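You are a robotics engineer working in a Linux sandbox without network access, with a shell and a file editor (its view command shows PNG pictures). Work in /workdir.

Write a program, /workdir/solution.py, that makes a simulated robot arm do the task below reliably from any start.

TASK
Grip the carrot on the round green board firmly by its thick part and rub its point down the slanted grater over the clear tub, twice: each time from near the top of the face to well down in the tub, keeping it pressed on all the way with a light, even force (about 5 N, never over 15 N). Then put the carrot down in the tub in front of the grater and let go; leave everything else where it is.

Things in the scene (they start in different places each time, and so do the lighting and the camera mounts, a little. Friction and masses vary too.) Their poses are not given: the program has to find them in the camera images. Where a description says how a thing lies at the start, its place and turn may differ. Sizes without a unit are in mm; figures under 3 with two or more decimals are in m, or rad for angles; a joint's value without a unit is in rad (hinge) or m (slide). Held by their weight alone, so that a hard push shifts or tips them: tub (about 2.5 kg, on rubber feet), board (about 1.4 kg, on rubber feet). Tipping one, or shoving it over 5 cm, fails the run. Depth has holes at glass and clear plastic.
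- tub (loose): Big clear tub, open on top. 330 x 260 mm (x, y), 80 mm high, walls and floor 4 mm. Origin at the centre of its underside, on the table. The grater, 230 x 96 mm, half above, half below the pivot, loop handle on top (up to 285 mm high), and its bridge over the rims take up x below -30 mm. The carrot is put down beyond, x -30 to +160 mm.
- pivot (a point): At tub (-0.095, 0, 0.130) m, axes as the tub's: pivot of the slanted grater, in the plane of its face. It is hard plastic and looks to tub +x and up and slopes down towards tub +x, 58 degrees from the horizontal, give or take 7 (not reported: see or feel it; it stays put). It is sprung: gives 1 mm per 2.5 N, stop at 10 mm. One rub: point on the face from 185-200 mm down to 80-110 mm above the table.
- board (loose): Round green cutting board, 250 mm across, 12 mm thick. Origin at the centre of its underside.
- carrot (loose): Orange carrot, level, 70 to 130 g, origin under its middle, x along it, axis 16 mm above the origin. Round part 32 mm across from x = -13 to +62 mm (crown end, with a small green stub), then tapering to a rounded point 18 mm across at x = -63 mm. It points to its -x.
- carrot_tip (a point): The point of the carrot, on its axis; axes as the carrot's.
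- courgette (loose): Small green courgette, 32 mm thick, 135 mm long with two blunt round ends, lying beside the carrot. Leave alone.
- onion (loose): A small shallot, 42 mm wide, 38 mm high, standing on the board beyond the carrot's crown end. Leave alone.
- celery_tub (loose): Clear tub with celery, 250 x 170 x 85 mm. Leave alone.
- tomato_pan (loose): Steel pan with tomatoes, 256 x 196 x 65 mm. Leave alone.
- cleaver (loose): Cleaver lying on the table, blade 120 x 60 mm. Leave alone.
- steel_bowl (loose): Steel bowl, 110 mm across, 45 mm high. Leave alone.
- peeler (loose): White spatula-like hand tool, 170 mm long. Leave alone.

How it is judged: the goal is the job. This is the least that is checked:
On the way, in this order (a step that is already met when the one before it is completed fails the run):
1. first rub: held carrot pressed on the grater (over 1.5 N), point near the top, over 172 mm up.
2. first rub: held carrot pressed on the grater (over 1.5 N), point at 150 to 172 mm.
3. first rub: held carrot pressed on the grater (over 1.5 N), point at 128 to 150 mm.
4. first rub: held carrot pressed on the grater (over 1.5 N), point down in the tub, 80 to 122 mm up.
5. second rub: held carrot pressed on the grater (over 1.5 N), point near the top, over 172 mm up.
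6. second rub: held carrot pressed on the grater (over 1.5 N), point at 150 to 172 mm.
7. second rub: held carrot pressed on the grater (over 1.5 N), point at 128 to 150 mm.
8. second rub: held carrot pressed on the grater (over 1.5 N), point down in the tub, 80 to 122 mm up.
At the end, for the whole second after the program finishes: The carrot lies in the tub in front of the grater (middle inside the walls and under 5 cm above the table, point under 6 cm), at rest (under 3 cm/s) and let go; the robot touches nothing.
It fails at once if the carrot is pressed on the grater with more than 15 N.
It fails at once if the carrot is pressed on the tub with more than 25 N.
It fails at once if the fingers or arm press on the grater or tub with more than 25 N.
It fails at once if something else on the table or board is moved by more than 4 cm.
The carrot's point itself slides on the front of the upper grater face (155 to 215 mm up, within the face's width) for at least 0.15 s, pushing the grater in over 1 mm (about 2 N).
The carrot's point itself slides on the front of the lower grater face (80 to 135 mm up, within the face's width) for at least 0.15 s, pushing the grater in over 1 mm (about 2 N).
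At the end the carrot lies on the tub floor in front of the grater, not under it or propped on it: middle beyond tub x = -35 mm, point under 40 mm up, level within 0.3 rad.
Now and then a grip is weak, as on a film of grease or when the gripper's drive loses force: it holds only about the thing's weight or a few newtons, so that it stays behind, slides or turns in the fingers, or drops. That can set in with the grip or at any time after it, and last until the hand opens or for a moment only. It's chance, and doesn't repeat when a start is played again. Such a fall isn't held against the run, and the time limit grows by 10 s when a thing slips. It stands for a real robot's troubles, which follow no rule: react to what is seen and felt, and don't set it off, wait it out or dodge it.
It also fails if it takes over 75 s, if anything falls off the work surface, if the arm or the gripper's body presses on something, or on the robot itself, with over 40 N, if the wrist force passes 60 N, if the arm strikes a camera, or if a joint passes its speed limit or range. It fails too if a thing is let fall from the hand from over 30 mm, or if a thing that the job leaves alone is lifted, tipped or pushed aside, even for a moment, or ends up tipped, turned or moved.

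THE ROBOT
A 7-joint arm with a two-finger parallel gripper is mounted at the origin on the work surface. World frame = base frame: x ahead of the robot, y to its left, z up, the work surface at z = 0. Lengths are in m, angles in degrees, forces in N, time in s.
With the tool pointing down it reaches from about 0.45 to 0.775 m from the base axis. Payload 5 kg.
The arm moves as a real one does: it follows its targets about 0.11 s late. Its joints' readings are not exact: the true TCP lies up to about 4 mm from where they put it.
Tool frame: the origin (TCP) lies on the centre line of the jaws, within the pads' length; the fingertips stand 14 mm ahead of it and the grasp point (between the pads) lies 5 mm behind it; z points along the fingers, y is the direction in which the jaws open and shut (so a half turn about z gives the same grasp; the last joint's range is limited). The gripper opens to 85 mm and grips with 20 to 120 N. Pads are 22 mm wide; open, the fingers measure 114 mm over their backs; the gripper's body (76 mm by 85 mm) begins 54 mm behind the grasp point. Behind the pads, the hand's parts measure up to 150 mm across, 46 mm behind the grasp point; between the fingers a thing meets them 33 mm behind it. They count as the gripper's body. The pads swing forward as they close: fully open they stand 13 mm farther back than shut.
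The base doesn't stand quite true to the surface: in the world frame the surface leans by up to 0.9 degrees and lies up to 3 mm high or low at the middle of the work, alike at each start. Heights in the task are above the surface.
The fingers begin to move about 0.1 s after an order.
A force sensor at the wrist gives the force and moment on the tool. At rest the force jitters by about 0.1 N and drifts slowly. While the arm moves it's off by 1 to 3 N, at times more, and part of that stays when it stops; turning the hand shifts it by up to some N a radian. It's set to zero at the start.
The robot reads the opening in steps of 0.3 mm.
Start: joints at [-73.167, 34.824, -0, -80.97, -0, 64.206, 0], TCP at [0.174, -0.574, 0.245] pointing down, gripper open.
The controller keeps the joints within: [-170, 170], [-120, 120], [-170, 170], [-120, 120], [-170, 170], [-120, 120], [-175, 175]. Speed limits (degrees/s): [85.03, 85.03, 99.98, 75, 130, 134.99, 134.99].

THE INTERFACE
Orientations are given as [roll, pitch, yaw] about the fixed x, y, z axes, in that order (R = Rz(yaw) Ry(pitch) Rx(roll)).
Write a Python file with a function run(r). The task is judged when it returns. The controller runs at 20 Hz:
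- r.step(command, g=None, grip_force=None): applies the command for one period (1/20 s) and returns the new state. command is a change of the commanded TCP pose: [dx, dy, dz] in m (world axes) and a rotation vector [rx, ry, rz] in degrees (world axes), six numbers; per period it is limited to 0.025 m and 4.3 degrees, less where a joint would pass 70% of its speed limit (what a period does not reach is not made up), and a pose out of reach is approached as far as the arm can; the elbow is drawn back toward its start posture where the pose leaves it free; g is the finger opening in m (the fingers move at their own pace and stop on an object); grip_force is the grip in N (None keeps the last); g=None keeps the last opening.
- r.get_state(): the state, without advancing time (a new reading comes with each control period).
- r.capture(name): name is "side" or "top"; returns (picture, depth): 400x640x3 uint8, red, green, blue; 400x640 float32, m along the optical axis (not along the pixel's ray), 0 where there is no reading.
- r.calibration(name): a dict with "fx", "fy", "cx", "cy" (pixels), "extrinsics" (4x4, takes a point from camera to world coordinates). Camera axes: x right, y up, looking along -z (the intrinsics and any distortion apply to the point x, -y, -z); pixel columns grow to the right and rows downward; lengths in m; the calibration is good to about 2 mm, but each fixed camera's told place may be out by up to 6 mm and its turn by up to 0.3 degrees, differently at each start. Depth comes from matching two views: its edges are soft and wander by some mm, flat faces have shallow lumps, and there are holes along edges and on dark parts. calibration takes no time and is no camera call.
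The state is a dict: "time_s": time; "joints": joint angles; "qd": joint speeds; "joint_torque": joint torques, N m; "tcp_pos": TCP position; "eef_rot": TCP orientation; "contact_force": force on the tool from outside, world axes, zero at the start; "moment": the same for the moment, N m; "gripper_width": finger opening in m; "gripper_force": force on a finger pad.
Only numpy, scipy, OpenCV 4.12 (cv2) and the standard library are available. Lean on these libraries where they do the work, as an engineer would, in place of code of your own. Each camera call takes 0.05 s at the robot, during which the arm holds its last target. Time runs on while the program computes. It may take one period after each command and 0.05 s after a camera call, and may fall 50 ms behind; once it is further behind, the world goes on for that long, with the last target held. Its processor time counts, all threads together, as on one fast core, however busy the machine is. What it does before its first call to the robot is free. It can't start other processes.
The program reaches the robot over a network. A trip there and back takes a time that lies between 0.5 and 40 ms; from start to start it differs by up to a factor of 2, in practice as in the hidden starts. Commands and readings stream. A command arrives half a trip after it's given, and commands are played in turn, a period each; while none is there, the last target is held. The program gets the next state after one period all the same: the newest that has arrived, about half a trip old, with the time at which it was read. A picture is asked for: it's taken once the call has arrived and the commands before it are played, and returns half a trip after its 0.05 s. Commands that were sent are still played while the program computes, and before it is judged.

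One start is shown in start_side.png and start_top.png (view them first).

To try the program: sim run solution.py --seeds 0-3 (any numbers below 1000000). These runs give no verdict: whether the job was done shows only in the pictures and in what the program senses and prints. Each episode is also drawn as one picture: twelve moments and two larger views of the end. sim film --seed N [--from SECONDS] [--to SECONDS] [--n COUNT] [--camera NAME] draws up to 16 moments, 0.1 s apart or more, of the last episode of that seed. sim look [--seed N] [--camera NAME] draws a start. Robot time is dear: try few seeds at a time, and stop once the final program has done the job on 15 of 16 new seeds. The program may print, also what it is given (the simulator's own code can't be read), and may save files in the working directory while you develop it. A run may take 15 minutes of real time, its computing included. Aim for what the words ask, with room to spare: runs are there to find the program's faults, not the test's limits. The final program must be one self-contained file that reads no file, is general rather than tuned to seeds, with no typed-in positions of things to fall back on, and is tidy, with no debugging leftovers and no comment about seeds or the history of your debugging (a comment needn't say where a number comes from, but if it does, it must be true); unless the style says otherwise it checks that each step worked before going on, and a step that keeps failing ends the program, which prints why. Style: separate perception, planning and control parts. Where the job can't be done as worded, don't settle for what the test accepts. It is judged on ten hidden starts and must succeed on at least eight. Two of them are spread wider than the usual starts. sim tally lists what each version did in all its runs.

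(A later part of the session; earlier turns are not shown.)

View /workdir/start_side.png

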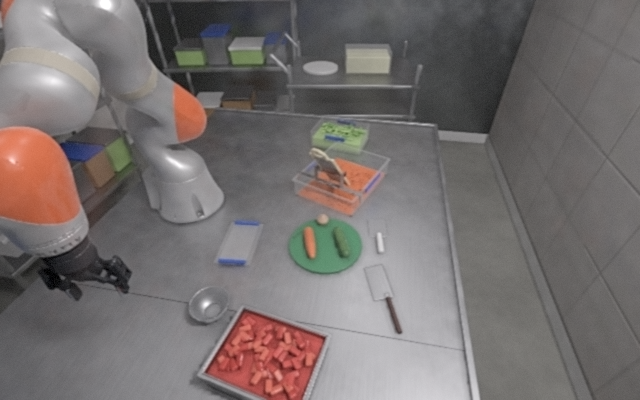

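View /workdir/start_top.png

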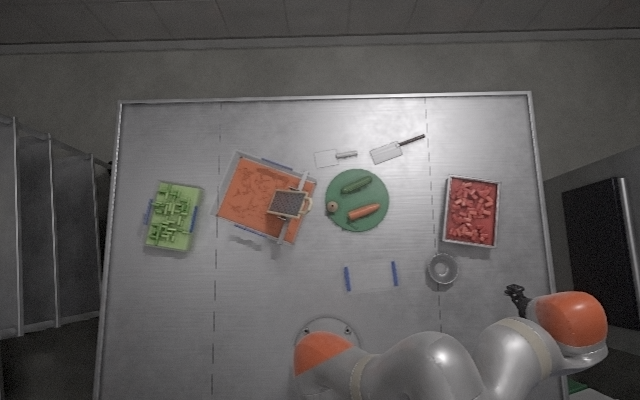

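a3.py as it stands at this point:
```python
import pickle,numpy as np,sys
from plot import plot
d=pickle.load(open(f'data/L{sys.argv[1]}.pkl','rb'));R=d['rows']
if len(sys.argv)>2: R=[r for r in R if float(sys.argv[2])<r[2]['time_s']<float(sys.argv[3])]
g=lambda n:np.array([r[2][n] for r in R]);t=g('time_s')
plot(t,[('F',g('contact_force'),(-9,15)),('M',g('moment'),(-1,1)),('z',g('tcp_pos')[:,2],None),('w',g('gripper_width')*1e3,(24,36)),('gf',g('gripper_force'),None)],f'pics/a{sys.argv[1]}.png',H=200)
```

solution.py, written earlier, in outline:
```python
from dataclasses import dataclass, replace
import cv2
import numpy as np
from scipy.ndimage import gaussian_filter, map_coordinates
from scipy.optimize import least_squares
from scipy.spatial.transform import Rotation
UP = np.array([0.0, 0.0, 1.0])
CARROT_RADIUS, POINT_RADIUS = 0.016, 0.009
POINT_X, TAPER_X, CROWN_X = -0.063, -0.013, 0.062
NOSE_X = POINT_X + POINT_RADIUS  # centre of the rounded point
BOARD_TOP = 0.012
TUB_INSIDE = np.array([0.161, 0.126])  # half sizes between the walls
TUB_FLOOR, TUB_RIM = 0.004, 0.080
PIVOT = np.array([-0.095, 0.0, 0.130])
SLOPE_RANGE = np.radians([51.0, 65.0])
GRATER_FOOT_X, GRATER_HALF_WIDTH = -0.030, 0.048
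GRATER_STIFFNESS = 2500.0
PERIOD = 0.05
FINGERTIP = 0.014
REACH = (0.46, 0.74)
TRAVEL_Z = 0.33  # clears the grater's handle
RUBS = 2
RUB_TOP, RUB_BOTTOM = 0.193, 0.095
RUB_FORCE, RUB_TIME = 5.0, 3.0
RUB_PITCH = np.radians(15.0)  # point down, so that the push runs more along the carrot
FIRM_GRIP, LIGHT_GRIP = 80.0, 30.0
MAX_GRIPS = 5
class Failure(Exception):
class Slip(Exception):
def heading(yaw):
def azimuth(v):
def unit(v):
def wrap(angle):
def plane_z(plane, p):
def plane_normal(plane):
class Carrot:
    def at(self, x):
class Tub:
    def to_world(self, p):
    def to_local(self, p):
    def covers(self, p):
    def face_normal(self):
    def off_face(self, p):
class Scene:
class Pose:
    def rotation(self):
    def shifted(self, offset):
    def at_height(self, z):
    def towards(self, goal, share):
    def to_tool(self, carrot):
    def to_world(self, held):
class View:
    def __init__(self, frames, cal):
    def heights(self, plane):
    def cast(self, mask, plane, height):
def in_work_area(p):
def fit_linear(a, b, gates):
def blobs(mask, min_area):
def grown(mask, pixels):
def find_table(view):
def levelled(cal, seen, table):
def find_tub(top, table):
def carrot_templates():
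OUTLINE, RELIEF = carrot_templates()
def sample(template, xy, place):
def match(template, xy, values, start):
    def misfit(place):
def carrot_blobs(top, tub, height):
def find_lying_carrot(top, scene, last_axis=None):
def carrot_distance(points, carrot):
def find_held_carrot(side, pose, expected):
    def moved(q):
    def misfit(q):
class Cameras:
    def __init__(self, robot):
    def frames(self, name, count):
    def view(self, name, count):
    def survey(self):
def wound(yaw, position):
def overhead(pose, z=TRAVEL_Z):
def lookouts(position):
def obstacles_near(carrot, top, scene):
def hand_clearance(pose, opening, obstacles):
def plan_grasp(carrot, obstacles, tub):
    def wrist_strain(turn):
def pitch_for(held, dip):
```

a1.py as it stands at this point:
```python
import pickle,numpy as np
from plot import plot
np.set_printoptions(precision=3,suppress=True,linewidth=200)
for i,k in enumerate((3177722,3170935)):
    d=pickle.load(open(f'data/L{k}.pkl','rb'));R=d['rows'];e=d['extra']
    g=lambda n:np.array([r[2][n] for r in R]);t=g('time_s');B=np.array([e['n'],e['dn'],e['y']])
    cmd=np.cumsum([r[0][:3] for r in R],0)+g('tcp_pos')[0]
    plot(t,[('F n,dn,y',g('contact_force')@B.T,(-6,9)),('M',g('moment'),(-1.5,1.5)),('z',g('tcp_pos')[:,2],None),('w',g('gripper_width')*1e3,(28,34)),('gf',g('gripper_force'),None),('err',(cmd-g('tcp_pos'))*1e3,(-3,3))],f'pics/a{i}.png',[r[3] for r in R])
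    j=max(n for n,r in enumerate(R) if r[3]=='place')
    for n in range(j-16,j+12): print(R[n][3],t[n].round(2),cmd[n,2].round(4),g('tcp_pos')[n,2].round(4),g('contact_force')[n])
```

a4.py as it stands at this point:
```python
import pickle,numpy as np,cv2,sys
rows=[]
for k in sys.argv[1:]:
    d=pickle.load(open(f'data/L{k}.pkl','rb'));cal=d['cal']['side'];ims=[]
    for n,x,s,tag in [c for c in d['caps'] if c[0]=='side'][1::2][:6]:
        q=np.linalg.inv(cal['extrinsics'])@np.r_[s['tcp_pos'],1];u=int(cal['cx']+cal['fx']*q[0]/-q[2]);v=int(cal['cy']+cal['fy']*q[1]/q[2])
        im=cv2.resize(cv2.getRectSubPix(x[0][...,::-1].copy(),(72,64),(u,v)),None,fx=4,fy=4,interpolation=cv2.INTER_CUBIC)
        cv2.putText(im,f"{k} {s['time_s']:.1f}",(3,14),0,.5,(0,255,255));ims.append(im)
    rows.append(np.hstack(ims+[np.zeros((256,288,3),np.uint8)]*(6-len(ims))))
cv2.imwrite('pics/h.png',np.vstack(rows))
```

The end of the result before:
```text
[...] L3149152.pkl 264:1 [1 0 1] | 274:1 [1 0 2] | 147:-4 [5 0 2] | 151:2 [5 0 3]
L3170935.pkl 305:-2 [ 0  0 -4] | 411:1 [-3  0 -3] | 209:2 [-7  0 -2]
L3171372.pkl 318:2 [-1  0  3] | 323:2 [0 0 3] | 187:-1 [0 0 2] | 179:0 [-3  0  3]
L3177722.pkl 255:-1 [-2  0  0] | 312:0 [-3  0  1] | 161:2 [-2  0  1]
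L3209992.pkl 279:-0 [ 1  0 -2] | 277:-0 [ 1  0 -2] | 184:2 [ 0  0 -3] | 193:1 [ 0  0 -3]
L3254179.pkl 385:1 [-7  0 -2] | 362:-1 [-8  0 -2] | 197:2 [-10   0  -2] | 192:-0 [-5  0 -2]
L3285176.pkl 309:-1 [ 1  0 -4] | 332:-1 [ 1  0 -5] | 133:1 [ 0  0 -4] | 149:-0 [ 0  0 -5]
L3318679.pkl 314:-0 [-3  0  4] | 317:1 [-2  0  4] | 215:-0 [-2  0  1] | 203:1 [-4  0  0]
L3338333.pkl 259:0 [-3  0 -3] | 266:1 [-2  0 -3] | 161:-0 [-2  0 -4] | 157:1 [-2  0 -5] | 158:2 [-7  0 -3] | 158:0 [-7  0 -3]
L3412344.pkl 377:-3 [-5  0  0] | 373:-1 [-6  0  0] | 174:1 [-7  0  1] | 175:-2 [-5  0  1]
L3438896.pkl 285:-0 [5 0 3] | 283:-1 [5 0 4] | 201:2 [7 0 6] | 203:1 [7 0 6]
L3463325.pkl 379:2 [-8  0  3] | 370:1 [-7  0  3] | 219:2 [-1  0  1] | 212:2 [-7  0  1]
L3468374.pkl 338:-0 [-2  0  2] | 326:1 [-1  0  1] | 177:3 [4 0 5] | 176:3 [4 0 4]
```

```bash
cd /workdir; cat > inject.py <<'E'

# ---- dev fault injection
_PLAN=eval(open('plan.txt').read())
class _Inj:
    def __init__(s,r):
        s.r=r;k=int(abs(r.calibration('top')['extrinsics'][0][3])*1e7);s.t0,s.g,s.dur=_PLAN[k];s.mode=0;s.t=0;print('inject',_PLAN[k])
    def step(s,c,g=None,grip_force=None):
        if s.mode==0 and s.t>s.t0: s.mode=1;g=s.g
        elif s.mode==1 and g is not None: s.mode=2
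        elif s.mode==1 and s.t>s.t0+s.dur: s.mode=2;g=0.0
        st=dict(s.r.step(c,g=g,grip_force=grip_force));s.t=st['time_s']
        if s.mode==1 or s.t0<s.t<s.t0+s.dur+.3 and s.dur<5: st['gripper_force']=79.;st['gripper_width']=.030
        return st
    def __getattr__(s,n): return getattr(s.r,n)
_run0=run
def run(r): _run0(_Inj(r))
E
echo "{3171372:(9.3,.045,.5),3318679:(17.8,.045,.5),3285176:(24.5,.0318,99),3254179:(10.8,.0319,99),3412344:(12.6,.045,.5),3463325:(18.,.0325,.2),3468374:(11.6,.045,.5)}" > plan.txt
cat solution.py inject.py logger.py > x3.py; sim run x3.py --seeds 8,9,11,12,13,14,15
```

```text
seed 8: ran (49.65 s, 0.18 s of it while the program computed)
  peaks (forces smoothed over 0.04 s; joint_speed as a share of its limit): {'wrist_N': 16.07, 'joint_speed': 0.46}
  printed:
    inject (9.3, 0.045, 0.5)
      7.5 s: slip: the grip is only 10 N
     10.3 s: laid down 0.0 -4.8
     21.1 s: in hand 1.7 [-1.4  0.  -0.2]
     21.1 s: gripped
     25.3 s: in hand 0.4 [-0.7  0.  -0.7]
     33.0 s: rub 1: 4.9 N, from 3.8 to 5.7 N; -0.9 -0.6
     39.5 s: rub 2: 5.0 N, from 4.1 to 5.9 N; -1.0 -0.5
     44.1 s: laid down 0.0 1.6
     48.0 s: done: the carrot lies in the tub
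    log 3171372 t 48.2583
seed 9: ran (60.28 s, 0.17 s of it while the program computed)
  peaks (forces smoothed over 0.04 s; joint_speed as a share of its limit): {'wrist_N': 7.73, 'joint_speed': 0.7}
  printed:
    inject (17.8, 0.045, 0.5)
      8.4 s: in hand 0.4 [-2.5 -0.   1.7]
      8.4 s: gripped
     11.8 s: in hand 0.8 [-1.5 -0.   0. ]
     18.1 s: slip: the carrot gives way when pressed
     30.1 s: gripped
     35.3 s: in hand 4.7 [ 2.  -0.   3.8]
     43.9 s: rub 1: 5.0 N, from 4.2 to 5.9 N; -9.7 0.4
     50.3 s: rub 2: 5.0 N, from 4.2 to 5.8 N; -9.7 0.4
     53.9 s: laid down 0.0 11.9
     58.6 s: done: the carrot lies in the tub
    log 3318679 t 58.8833
seed 11: ran (65.58 s, 0.23 s of it while the program computed)
  peaks (forces smoothed over 0.04 s; joint_speed as a share of its limit): {'wrist_N': 9.3, 'joint_speed': 0.61}
  printed:
    inject (24.5, 0.0318, 99)
      8.6 s: in hand 2.3 [-0.9 -0.  -0.6]
      8.6 s: gripped
     12.5 s: in hand 1.7 [ 1.1 -0.  -0.6]
     20.3 s: rub 1: 5.2 N, from 3.8 to 6.6 N; -1.1 1.4
     24.9 s: slip: the carrot gives way when pressed
     33.2 s: laid down 0.0 2.2
     44.6 s: gripped
     47.0 s: in hand 1.6 [ 1.9 -0.  -1. ]
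     55.0 s: rub 2: 5.2 N, from 3.8 to 6.6 N; -3.5 1.4
     60.0 s: laid down 0.0 0.4
     63.9 s: done: the carrot lies in the tub
    log 3285176 t 64.2
seed 12: ran (63.64 s, 0.23 s of it while the program computed)
  peaks (forces smoothed over 0.04 s; joint_speed as a share of its limit): {'wrist_N': 5.34, 'joint_speed': 0.67}
  printed:
    inject (10.8, 0.0319, 99)
      8.7 s: in hand 0.3 [-7.3 -0.   0.2]
      8.7 s: gripped
     12.2 s: in hand 36.1 [-1.9 -0.  13. ]
     12.2 s: slip: the carrot has turned 36 degrees and moved 13 mm in the hand
     24.7 s: laid down 12.4 -1.5
     36.4 s: gripped
     38.8 s: in hand 1.4 [-7.   0.   0.1]
     46.5 s: rub 1: 4.6 N, from 3.9 to 5.2 N; -0.2 -2.3
     53.0 s: rub 2: 5.0 N, from 3.8 to 6.0 N; -0.2 -2.4
     57.9 s: laid down 0.0 0.5
     62.0 s: done: the carrot lies in the tub
    log 3254179 t 62.2583
seed 13: ran (49.82 s, 0.15 s of it while the program computed)
  peaks (forces smoothed over 0.04 s; joint_speed as a share of its limit): {'wrist_N': 6.34, 'joint_speed': 0.63}
  printed:
    inject (12.6, 0.045, 0.5)
      8.0 s: slip: the grip is only 40 N
      9.0 s: laid down 0.0 0.5
     19.6 s: in hand 1.9 [-4.5  0.   0.1]
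     19.6 s: gripped
     23.8 s: in hand 0.3 [-6.9  0.   0.2]
     31.8 s: rub 1: 4.7 N, from 3.6 to 5.5 N; -4.3 -2.2
     38.3 s: rub 2: 5.0 N, from 3.7 to 5.9 N; -4.1 -2.4
     43.2 s: laid down 0.0 0.6
     48.1 s: done: the carrot lies in the tub
    log 3412344 t 48.425
seed 14: ran (46.48 s, 0.15 s of it while the program computed)
  peaks (forces smoothed over 0.04 s; joint_speed as a share of its limit): {'wrist_N': 9.9, 'joint_speed': 0.41}
  printed:
    inject (18.0, 0.0325, 0.2)
      7.5 s: slip: the grip is only 8 N
      8.4 s: laid down 0.0 1.0
     18.9 s: in hand 3.0 [-7.   0.   4.1]
     18.9 s: gripped
     23.0 s: in hand 1.1 [-3.1  0.   2.3]
     30.4 s: rub 1: 4.5 N, from 3.8 to 5.3 N; 2.3 -3.3
     36.9 s: rub 2: 5.0 N, from 4.1 to 6.0 N; 2.2 -3.2
     40.7 s: laid down 0.0 3.8
     44.8 s: done: the carrot lies in the tub
    log 3463325 t 45.0917
seed 15: ran (23.64 s, 0.07 s of it while the program computed)
  peaks (forces smoothed over 0.04 s; joint_speed as a share of its limit): {'wrist_N': 5.79, 'joint_speed': 0.7}
  printed:
    inject (11.6, 0.045, 0.5)
      8.9 s: in hand 0.3 [-1.2  0.   0.2]
      8.9 s: gripped
     13.2 s: slip: the fingers are 0 mm apart
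    stopped: the arm does not reach [0.385 0.105 0.073]
    log 3468374 t 22.3167
seed 8 drawn, picture: /workdir/pics/film_79_8.png
seed 9 drawn, picture: /workdir/pics/film_79_9.png
seed 11 drawn, picture: /workdir/pics/film_79_11.png
seed 12 drawn, picture: /workdir/pics/film_79_12.png
seed 13 drawn, picture: /workdir/pics/film_79_13.png
seed 14 drawn, picture: /workdir/pics/film_79_14.png
seed 15 drawn, picture: /workdir/pics/film_79_15.png
7 run
```

View /workdir/pics/film_79_9.png

View /workdir/pics/film_79_15.png

```bash
cd /workdir; cat > a5.py <<'E'
import pickle,numpy as np,cv2,sys
rows=[]
for k in sys.argv[1:]:
    d=pickle.load(open(f'data/L{k}.pkl','rb'));ims=[]
    for n,x,s,tag in [c for c in d['caps'] if c[0]=='top'][4::4][:3]:
        im=cv2.resize(x[0][120:285,185:395,::-1],None,fx=3,fy=3,interpolation=cv2.INTER_CUBIC)
        cv2.putText(im,f"{k} {s['time_s']:.1f}",(3,14),0,.5,(0,255,255));ims.append(im)
    rows.append(np.hstack(ims+[np.zeros_like(im)]*(3-len(ims))))
cv2.imwrite('pics/h.png',np.vstack(rows))
E
python3 a5.py 3318679 3468374 3254179; python3 a3.py 3318679 16 59
```

View /workdir/pics/h.png

View /workdir/pics/a3318679.png

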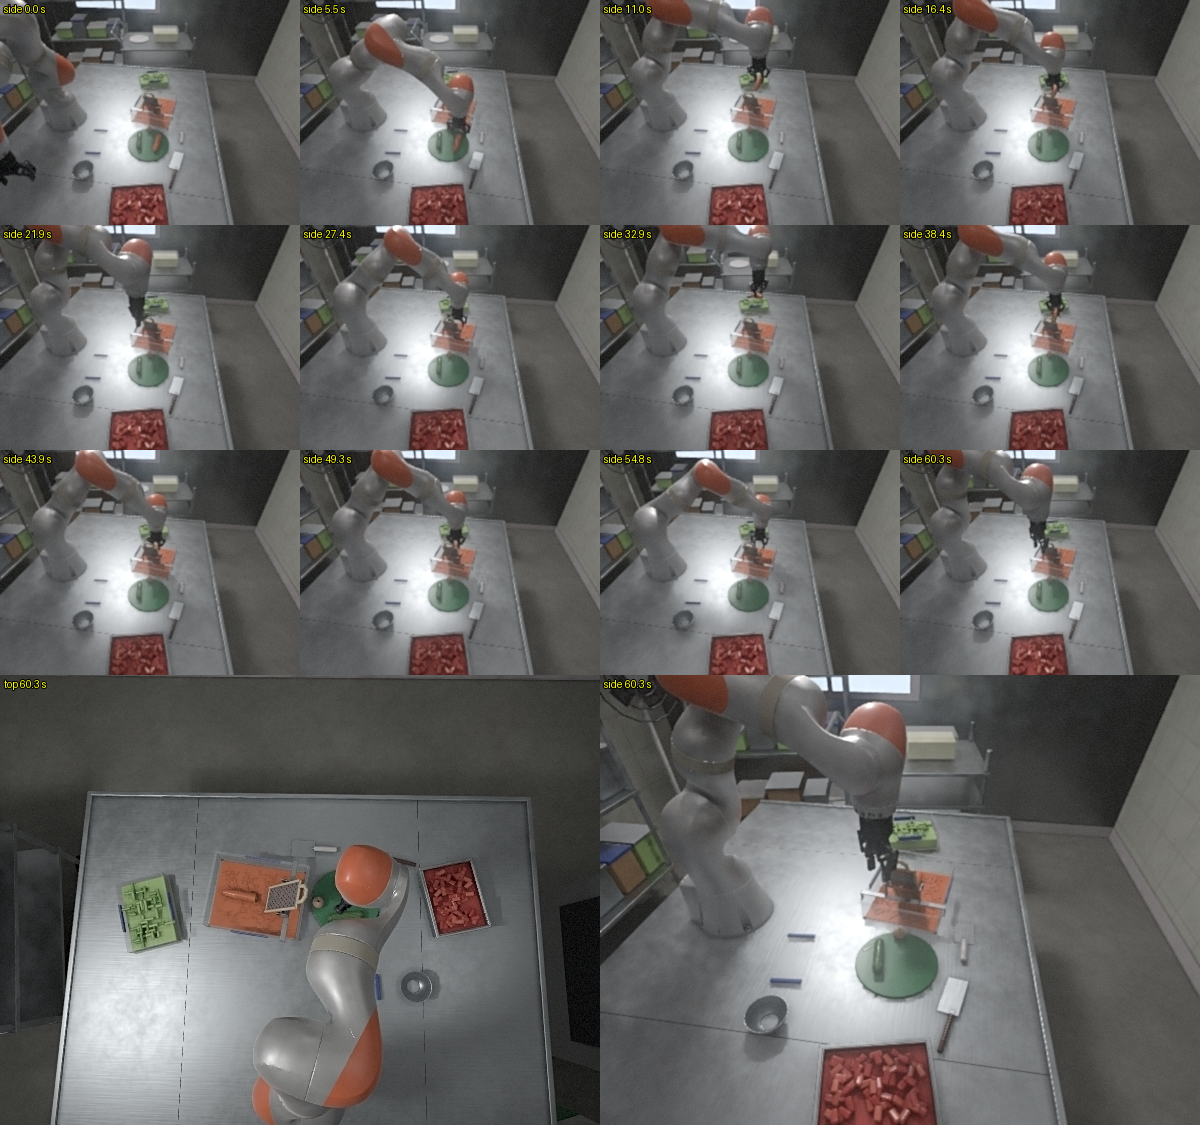

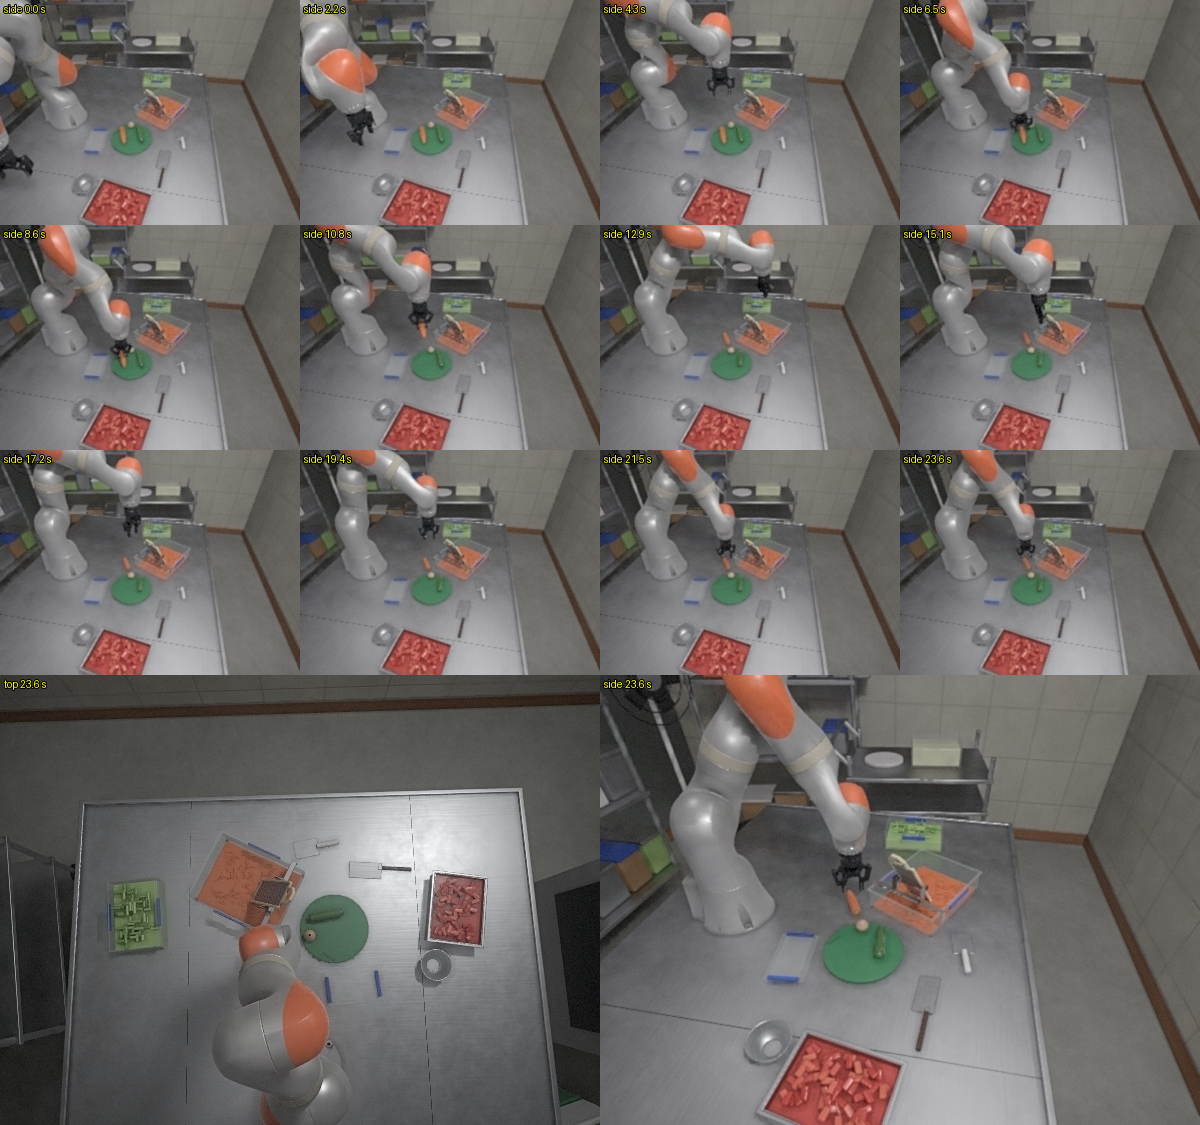

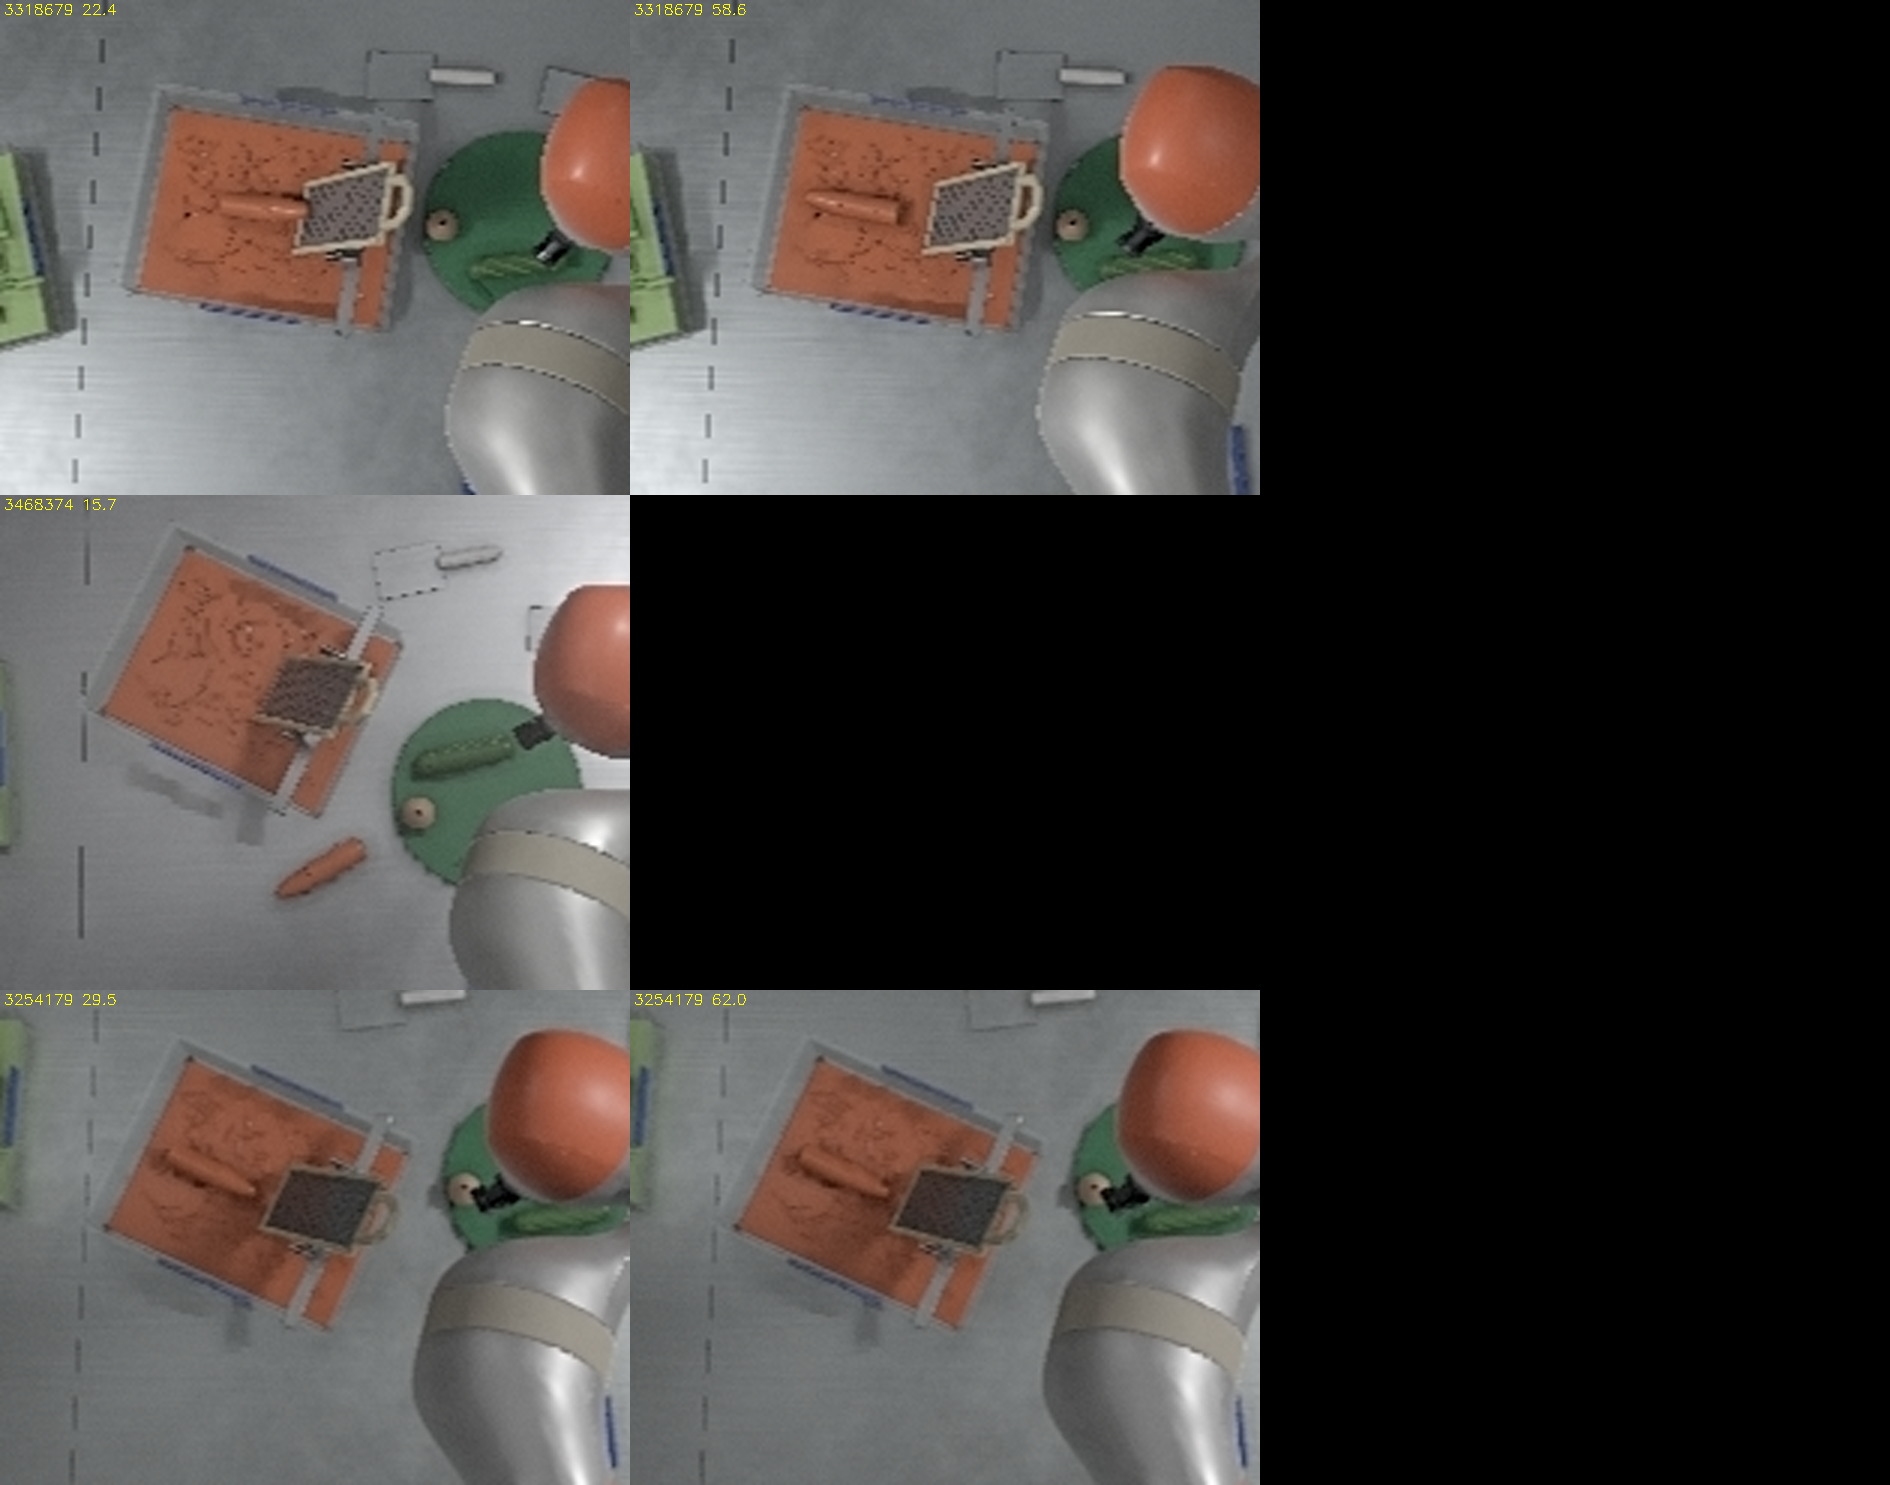

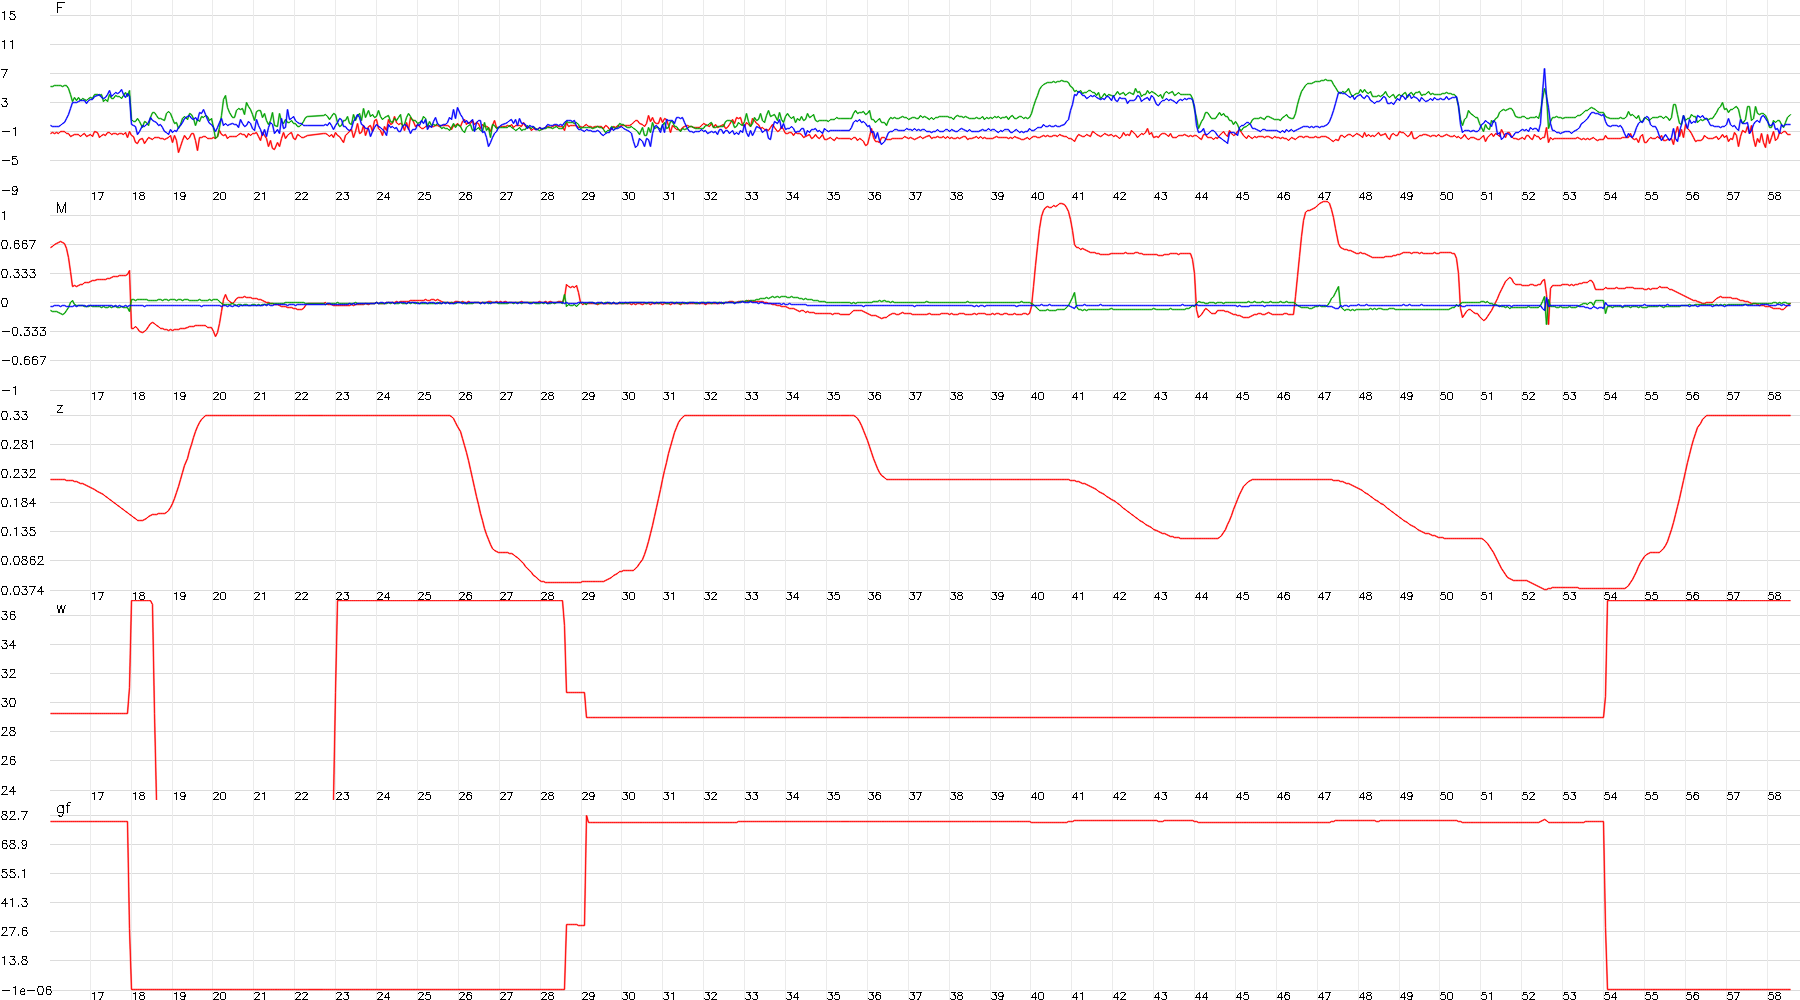

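```bash
cd /workdir; cat > t6.py <<'E'
from solution import *
import solution as S,pickle,glob
np.set_printoptions(precision=3,suppress=True,linewidth=200)
class Fake:
    def __init__(s,d):s.d=d;s.c={n:[c[1] for c in d['caps'] if c[0]==n] for n in('top','side')}
    def calibration(s,n):return s.d['cal'][n]
    def capture(s,n):return s.c[n].pop(0)
def cases():
  for f in sorted(glob.glob('data/L*.pkl')):
    if f[6:13] in('3170935','3177722'):continue
    d=pickle.load(open(f,'rb'));F=Fake(d);cam=Cameras(F);sc,top0=cam.survey()
    while len(F.c['top'])>=4:
        fr=F.c['top'][:4];yield f,sc,cam.view('top',4),top0,np.mean([x[0] for x in fr],0)
if __name__=='__main__':
  ims=[]
  for f,sc,top,top0,rgb in cases():
    h=top.heights(sc.table)
    for centre,yaw,near in carrot_blobs(top,sc.tub,h):
        if not sc.tub.covers(np.array([*centre,0])):continue
        xy=top.points[near][:,:2].astype(float);val=h[near]
        if heading(yaw)@sc.tub.axes[:,0]<0:yaw+=np.pi
        def mf(p):
            o=sample(OUTLINE,xy,p);r=sample(RELIEF,xy,p);B=np.c_[o,o*((xy-p[:2])@heading(p[2])[:2]),np.ones(len(xy))]
            return (B@np.linalg.lstsq(B,val-r,rcond=None)[0]+r-val)/val.std()
        A=[match(RELIEF,xy,val,[*centre,yaw+t]) for t in(0,np.pi)]
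        B=[least_squares(mf,[*centre,yaw+t],x_scale=[1,1,20],loss='soft_l1',f_scale=.4) for t in(0,np.pi)]
        print(f,round(A[1].cost/A[0].cost,2),round(B[1].cost/B[0].cost,2),[np.sqrt(np.mean(a.fun**2)).round(2) for a in A+B])
        r,c=[int(a.mean()) for a in np.nonzero(near)];sl=np.s_[r-20:r+20,c-26:c+26]
        cm=lambda a,lo,hi:cv2.applyColorMap(np.nan_to_num(np.clip((a[sl]-lo)/(hi-lo)*255,0,255)).astype(np.uint8),cv2.COLORMAP_TURBO)
        hue=(rgb[...,1]-rgb[...,2])/(rgb[...,0]-rgb[...,2]+1)
        ims.append(cv2.resize(np.vstack([rgb[sl][...,::-1].astype(np.uint8),cm(h,0,.06),cm(hue,.2,.4),cm(top.redness,.15,.3)]),None,fx=4,fy=4,interpolation=0))
  ims+=[ims[0]*0]*(-len(ims)%9)
  cv2.imwrite('pics/h.png',np.vstack([np.hstack(ims[i:i+9]) for i in range(0,len(ims),9)]))
E
python3 t6.py; python3 - <<'E'
import pickle,numpy as np
d=pickle.load(open('/workdir/data/L3171372.pkl','rb'))
for r in d['rows']:
    s=r[2]
    if 6.6<s['time_s']<10.7: print(round(s['time_s'],2),s['tcp_pos'][2].round(4),s['contact_force'].round(1),round(s['gripper_width'],4),round(s['gripper_force'],1))
E
```

View /workdir/pics/h.png

```text
data/L3019739.pkl 1.78 1.94 [np.float64(0.24), np.float64(0.36), np.float64(0.23), np.float64(0.35)]
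data/L3127395.pkl 2.51 1.75 [np.float64(0.23), np.float64(0.41), np.float64(0.23), np.float64(0.32)]
data/L3149152.pkl 1.95 1.51 [np.float64(0.23), np.float64(0.36), np.float64(0.23), np.float64(0.3)]
data/L3171372.pkl 1.94 1.6 [np.float64(0.25), np.float64(0.39), np.float64(0.25), np.float64(0.34)]
data/L3209992.pkl 1.66 1.36 [np.float64(0.25), np.float64(0.36), np.float64(0.25), np.float64(0.31)]
data/L3254179.pkl 1.51 1.38 [np.float64(0.27), np.float64(0.36), np.float64(0.26), np.float64(0.32)]
data/L3254179.pkl 1.58 1.5 [np.float64(0.24), np.float64(0.33), np.float64(0.23), np.float64(0.3)]
data/L3285176.pkl 1.88 1.57 [np.float64(0.23), np.float64(0.36), np.float64(0.23), np.float64(0.31)]
data/L3285176.pkl 1.61 1.56 [np.float64(0.23), np.float64(0.32), np.float64(0.21), np.float64(0.28)]
data/L3318679.pkl 0.74 1.27 [np.float64(0.34), np.float64(0.29), np.float64(0.24), np.float64(0.28)]
data/L3318679.pkl 0.37 0.55 [np.float64(0.4), np.float64(0.21), np.float64(0.3), np.float64(0.21)]
data/L3338333.pkl 1.65 1.46 [np.float64(0.27), np.float64(0.38), np.float64(0.27), np.float64(0.35)]
data/L3338333.pkl 1.72 1.43 [np.float64(0.26), np.float64(0.39), np.float64(0.26), np.float64(0.34)]
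data/L3412344.pkl 1.37 1.31 [np.float64(0.26), np.float64(0.32), np.float64(0.25), np.float64(0.31)]
data/L3438896.pkl 2.25 1.72 [np.float64(0.24), np.float64(0.42), np.float64(0.24), np.float64(0.34)]
data/L3463325.pkl 1.26 1.07 [np.float64(0.25), np.float64(0.3), np.float64(0.24), np.float64(0.26)]
6.61 0.0368 [2.9 2.5 0.1] 0.0491 0.0
6.66 0.0368 [ 2.9  2.5 -0.1] 0.0416 0.0
6.71 0.0368 [6.3 1.6 0.2] 0.0342 1.0
6.76 0.0369 [1.2 3.6 6.6] 0.031 29.6
6.81 0.0369 [1.2 3.2 5.8] 0.031 29.6
6.86 0.0369 [1.2 3.2 5.8] 0.031 29.6
6.91 0.0369 [1.3 3.2 5.8] 0.031 29.6
6.96 0.037 [3.2 2.7 1.5] 0.031 29.7
7.01 0.0369 [3.2 2.5 0.1] 0.031 29.6
7.06 0.0372 [ 3.   2.6 -1.1] 0.0316 13.0
7.11 0.0375 [ 3.1  2.6 -0.5] 0.0316 10.2
7.16 0.0377 [ 3.   2.6 -0.7] 0.0316 9.7
7.21 0.0378 [ 2.9  2.6 -0.7] 0.0316 9.7
7.26 0.0377 [ 2.9  2.6 -0.8] 0.0316 9.7
7.31 0.0377 [ 3.   2.7 -0.7] 0.0316 9.7
7.36 0.0378 [ 2.9  2.6 -0.7] 0.0316 9.7
7.41 0.0377 [ 2.8  2.5 -0.7] 0.0316 9.7
7.46 0.0378 [ 2.9  2.5 -0.6] 0.0316 9.7
7.51 0.0378 [ 2.9  2.5 -0.7] 0.0316 9.7
7.56 0.0377 [ 2.9  2.6 -0.7] 0.0316 9.7
7.61 0.0378 [ 2.8  2.6 -0.7] 0.0316 9.7
7.66 0.0378 [ 2.9  2.6 -0.7] 0.0316 9.7
7.71 0.0378 [ 2.9  2.6 -0.6] 0.0316 9.7
7.76 0.0378 [ 2.9  2.6 -0.6] 0.0316 9.7
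7.81 0.0377 [ 2.9  2.6 -0.8] 0.0316 9.7
7.86 0.0377 [ 2.9  2.5 -0.6] 0.0316 9.7
7.91 0.0377 [ 2.9  2.6 -0.8] 0.0316 9.7
7.96 0.0377 [ 2.8  2.6 -0.8] 0.0316 9.7
8.01 0.0378 [ 3.   2.5 -0.7] 0.0316 9.7
8.06 0.0378 [ 2.9  2.7 -0.7] 0.0316 9.7
8.11 0.0376 [ 2.8  2.7 -0.6] 0.0316 9.7
8.16 0.0375 [ 3.   2.4 -0.8] 0.0316 9.7
8.21 0.0374 [ 2.7  2.3 -0.6] 0.0316 9.7
8.26 0.0372 [ 2.9  2.5 -0.8] 0.0316 9.7
8.31 0.0371 [ 3.   2.6 -0.7] 0.0316 9.7
8.36 0.0369 [2.9 3.  0.1] 0.0316 9.7
8.41 0.0368 [2.6 2.7 0.9] 0.0316 9.7
8.46 0.0367 [2.6 2.7 1. ] 0.0316 9.7
8.51 0.0365 [2.4 2.7 1.1] 0.0316 9.7
8.56 0.0364 [2.3 2.7 1.1] 0.0316 9.7
8.61 0.0362 [2.5 2.7 1.2] 0.0316 9.7
8.66 0.0361 [2.4 2.8 1.1] 0.0316 9.7
8.71 0.0359 [2.5 2.7 1. ] 0.0316 9.7
8.76 0.0358 [2.5 2.9 1. ] 0.0316 9.7
8.81 0.0356 [2.6 2.9 1. ] 0.0316 9.7
8.86 0.0355 [2.5 2.8 1.2] 0.0316 9.7
8.91 0.0353 [2.6 2.7 1. ] 0.0316 9.7
8.96 0.0352 [2.7 2.6 1.1] 0.0316 9.7
9.01 0.035 [2.7 2.7 1.1] 0.0316 9.7
9.06 0.0349 [2.6 2.7 1.1] 0.0316 9.7
9.11 0.0347 [2.7 2.6 1.3] 0.0316 9.7
9.16 0.0346 [2.6 2.6 1.1] 0.0316 9.7
9.21 0.0344 [2.5 2.7 0.9] 0.0316 9.7
9.26 0.0343 [2.5 2.9 1. ] 0.0316 9.7
9.31 0.0341 [2.5 2.7 1. ] 0.0316 9.7
9.36 0.034 [2.6 2.9 1.2] 0.0316 9.7
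9.41 0.0338 [2.7 2.7 1. ] 0.0316 9.7
9.46 0.0337 [2.7 2.8 0. ] 0.0339 0.0
9.51 0.0335 [2.7 2.9 0.2] 0.041 0.0
9.56 0.0334 [2.7 2.7 0. ] 0.0448 0.0
9.61 0.0332 [2.8 2.7 0.1] 0.0451 0.0
9.66 0.0331 [2.8 2.6 0. ] 0.0451 0.0
9.71 0.033 [2.8 2.6 0.1] 0.0451 0.0
9.76 0.0328 [2.9 2.7 0.1] 0.0451 0.0
9.81 0.0326 [3.  2.6 0.2] 0.0451 0.0
9.86 0.0325 [3.  2.6 0.1] 0.0451 0.0
9.91 0.0323 [2.8 2.6 0.1] 0.0451 0.0
9.96 0.0322 [3.1 2.7 0. ] 0.0425 0.0
10.01 0.0321 [ 3.   2.8 -0.1] 0.0353 0.0
10.06 0.032 [-1.4  4.8 17. ] 0.0298 77.9
10.11 0.0321 [-1.4  4.8 16.2] 0.0298 77.7
10.16 0.0321 [-1.   4.5 14.3] 0.0298 77.8
10.21 0.0322 [-0.   4.1  9. ] 0.0298 78.2
10.26 0.0322 [0.5 3.8 7.8] 0.0298 78.3
10.31 0.0322 [0.6 3.8 7.4] 0.0298 78.3
10.36 0.0322 [0.7 3.7 7.4] 0.0298 78.3
10.41 0.0322 [0.7 3.7 7.4] 0.0298 78.3
10.46 0.0321 [ 2.2  3.  -0.2] 0.0321 0.0
10.51 0.032 [2.9 2.7 0.1] 0.0393 0.0
10.56 0.032 [2.8 2.7 0.1] 0.0468 0.0
10.61 0.032 [2.8 2.7 0.2] 0.054 0.0
10.66 0.032 [2.9 2.6 0.1] 0.0551 0.0
/workdir/t6.py:30: RuntimeWarning: divide by zero encountered in divide
  hue=(rgb[...,1]-rgb[...,2])/(rgb[...,0]-rgb[...,2]+1)
/workdir/t6.py:30: RuntimeWarning: invalid value encountered in divide
  hue=(rgb[...,1]-rgb[...,2])/(rgb[...,0]-rgb[...,2]+1)
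```

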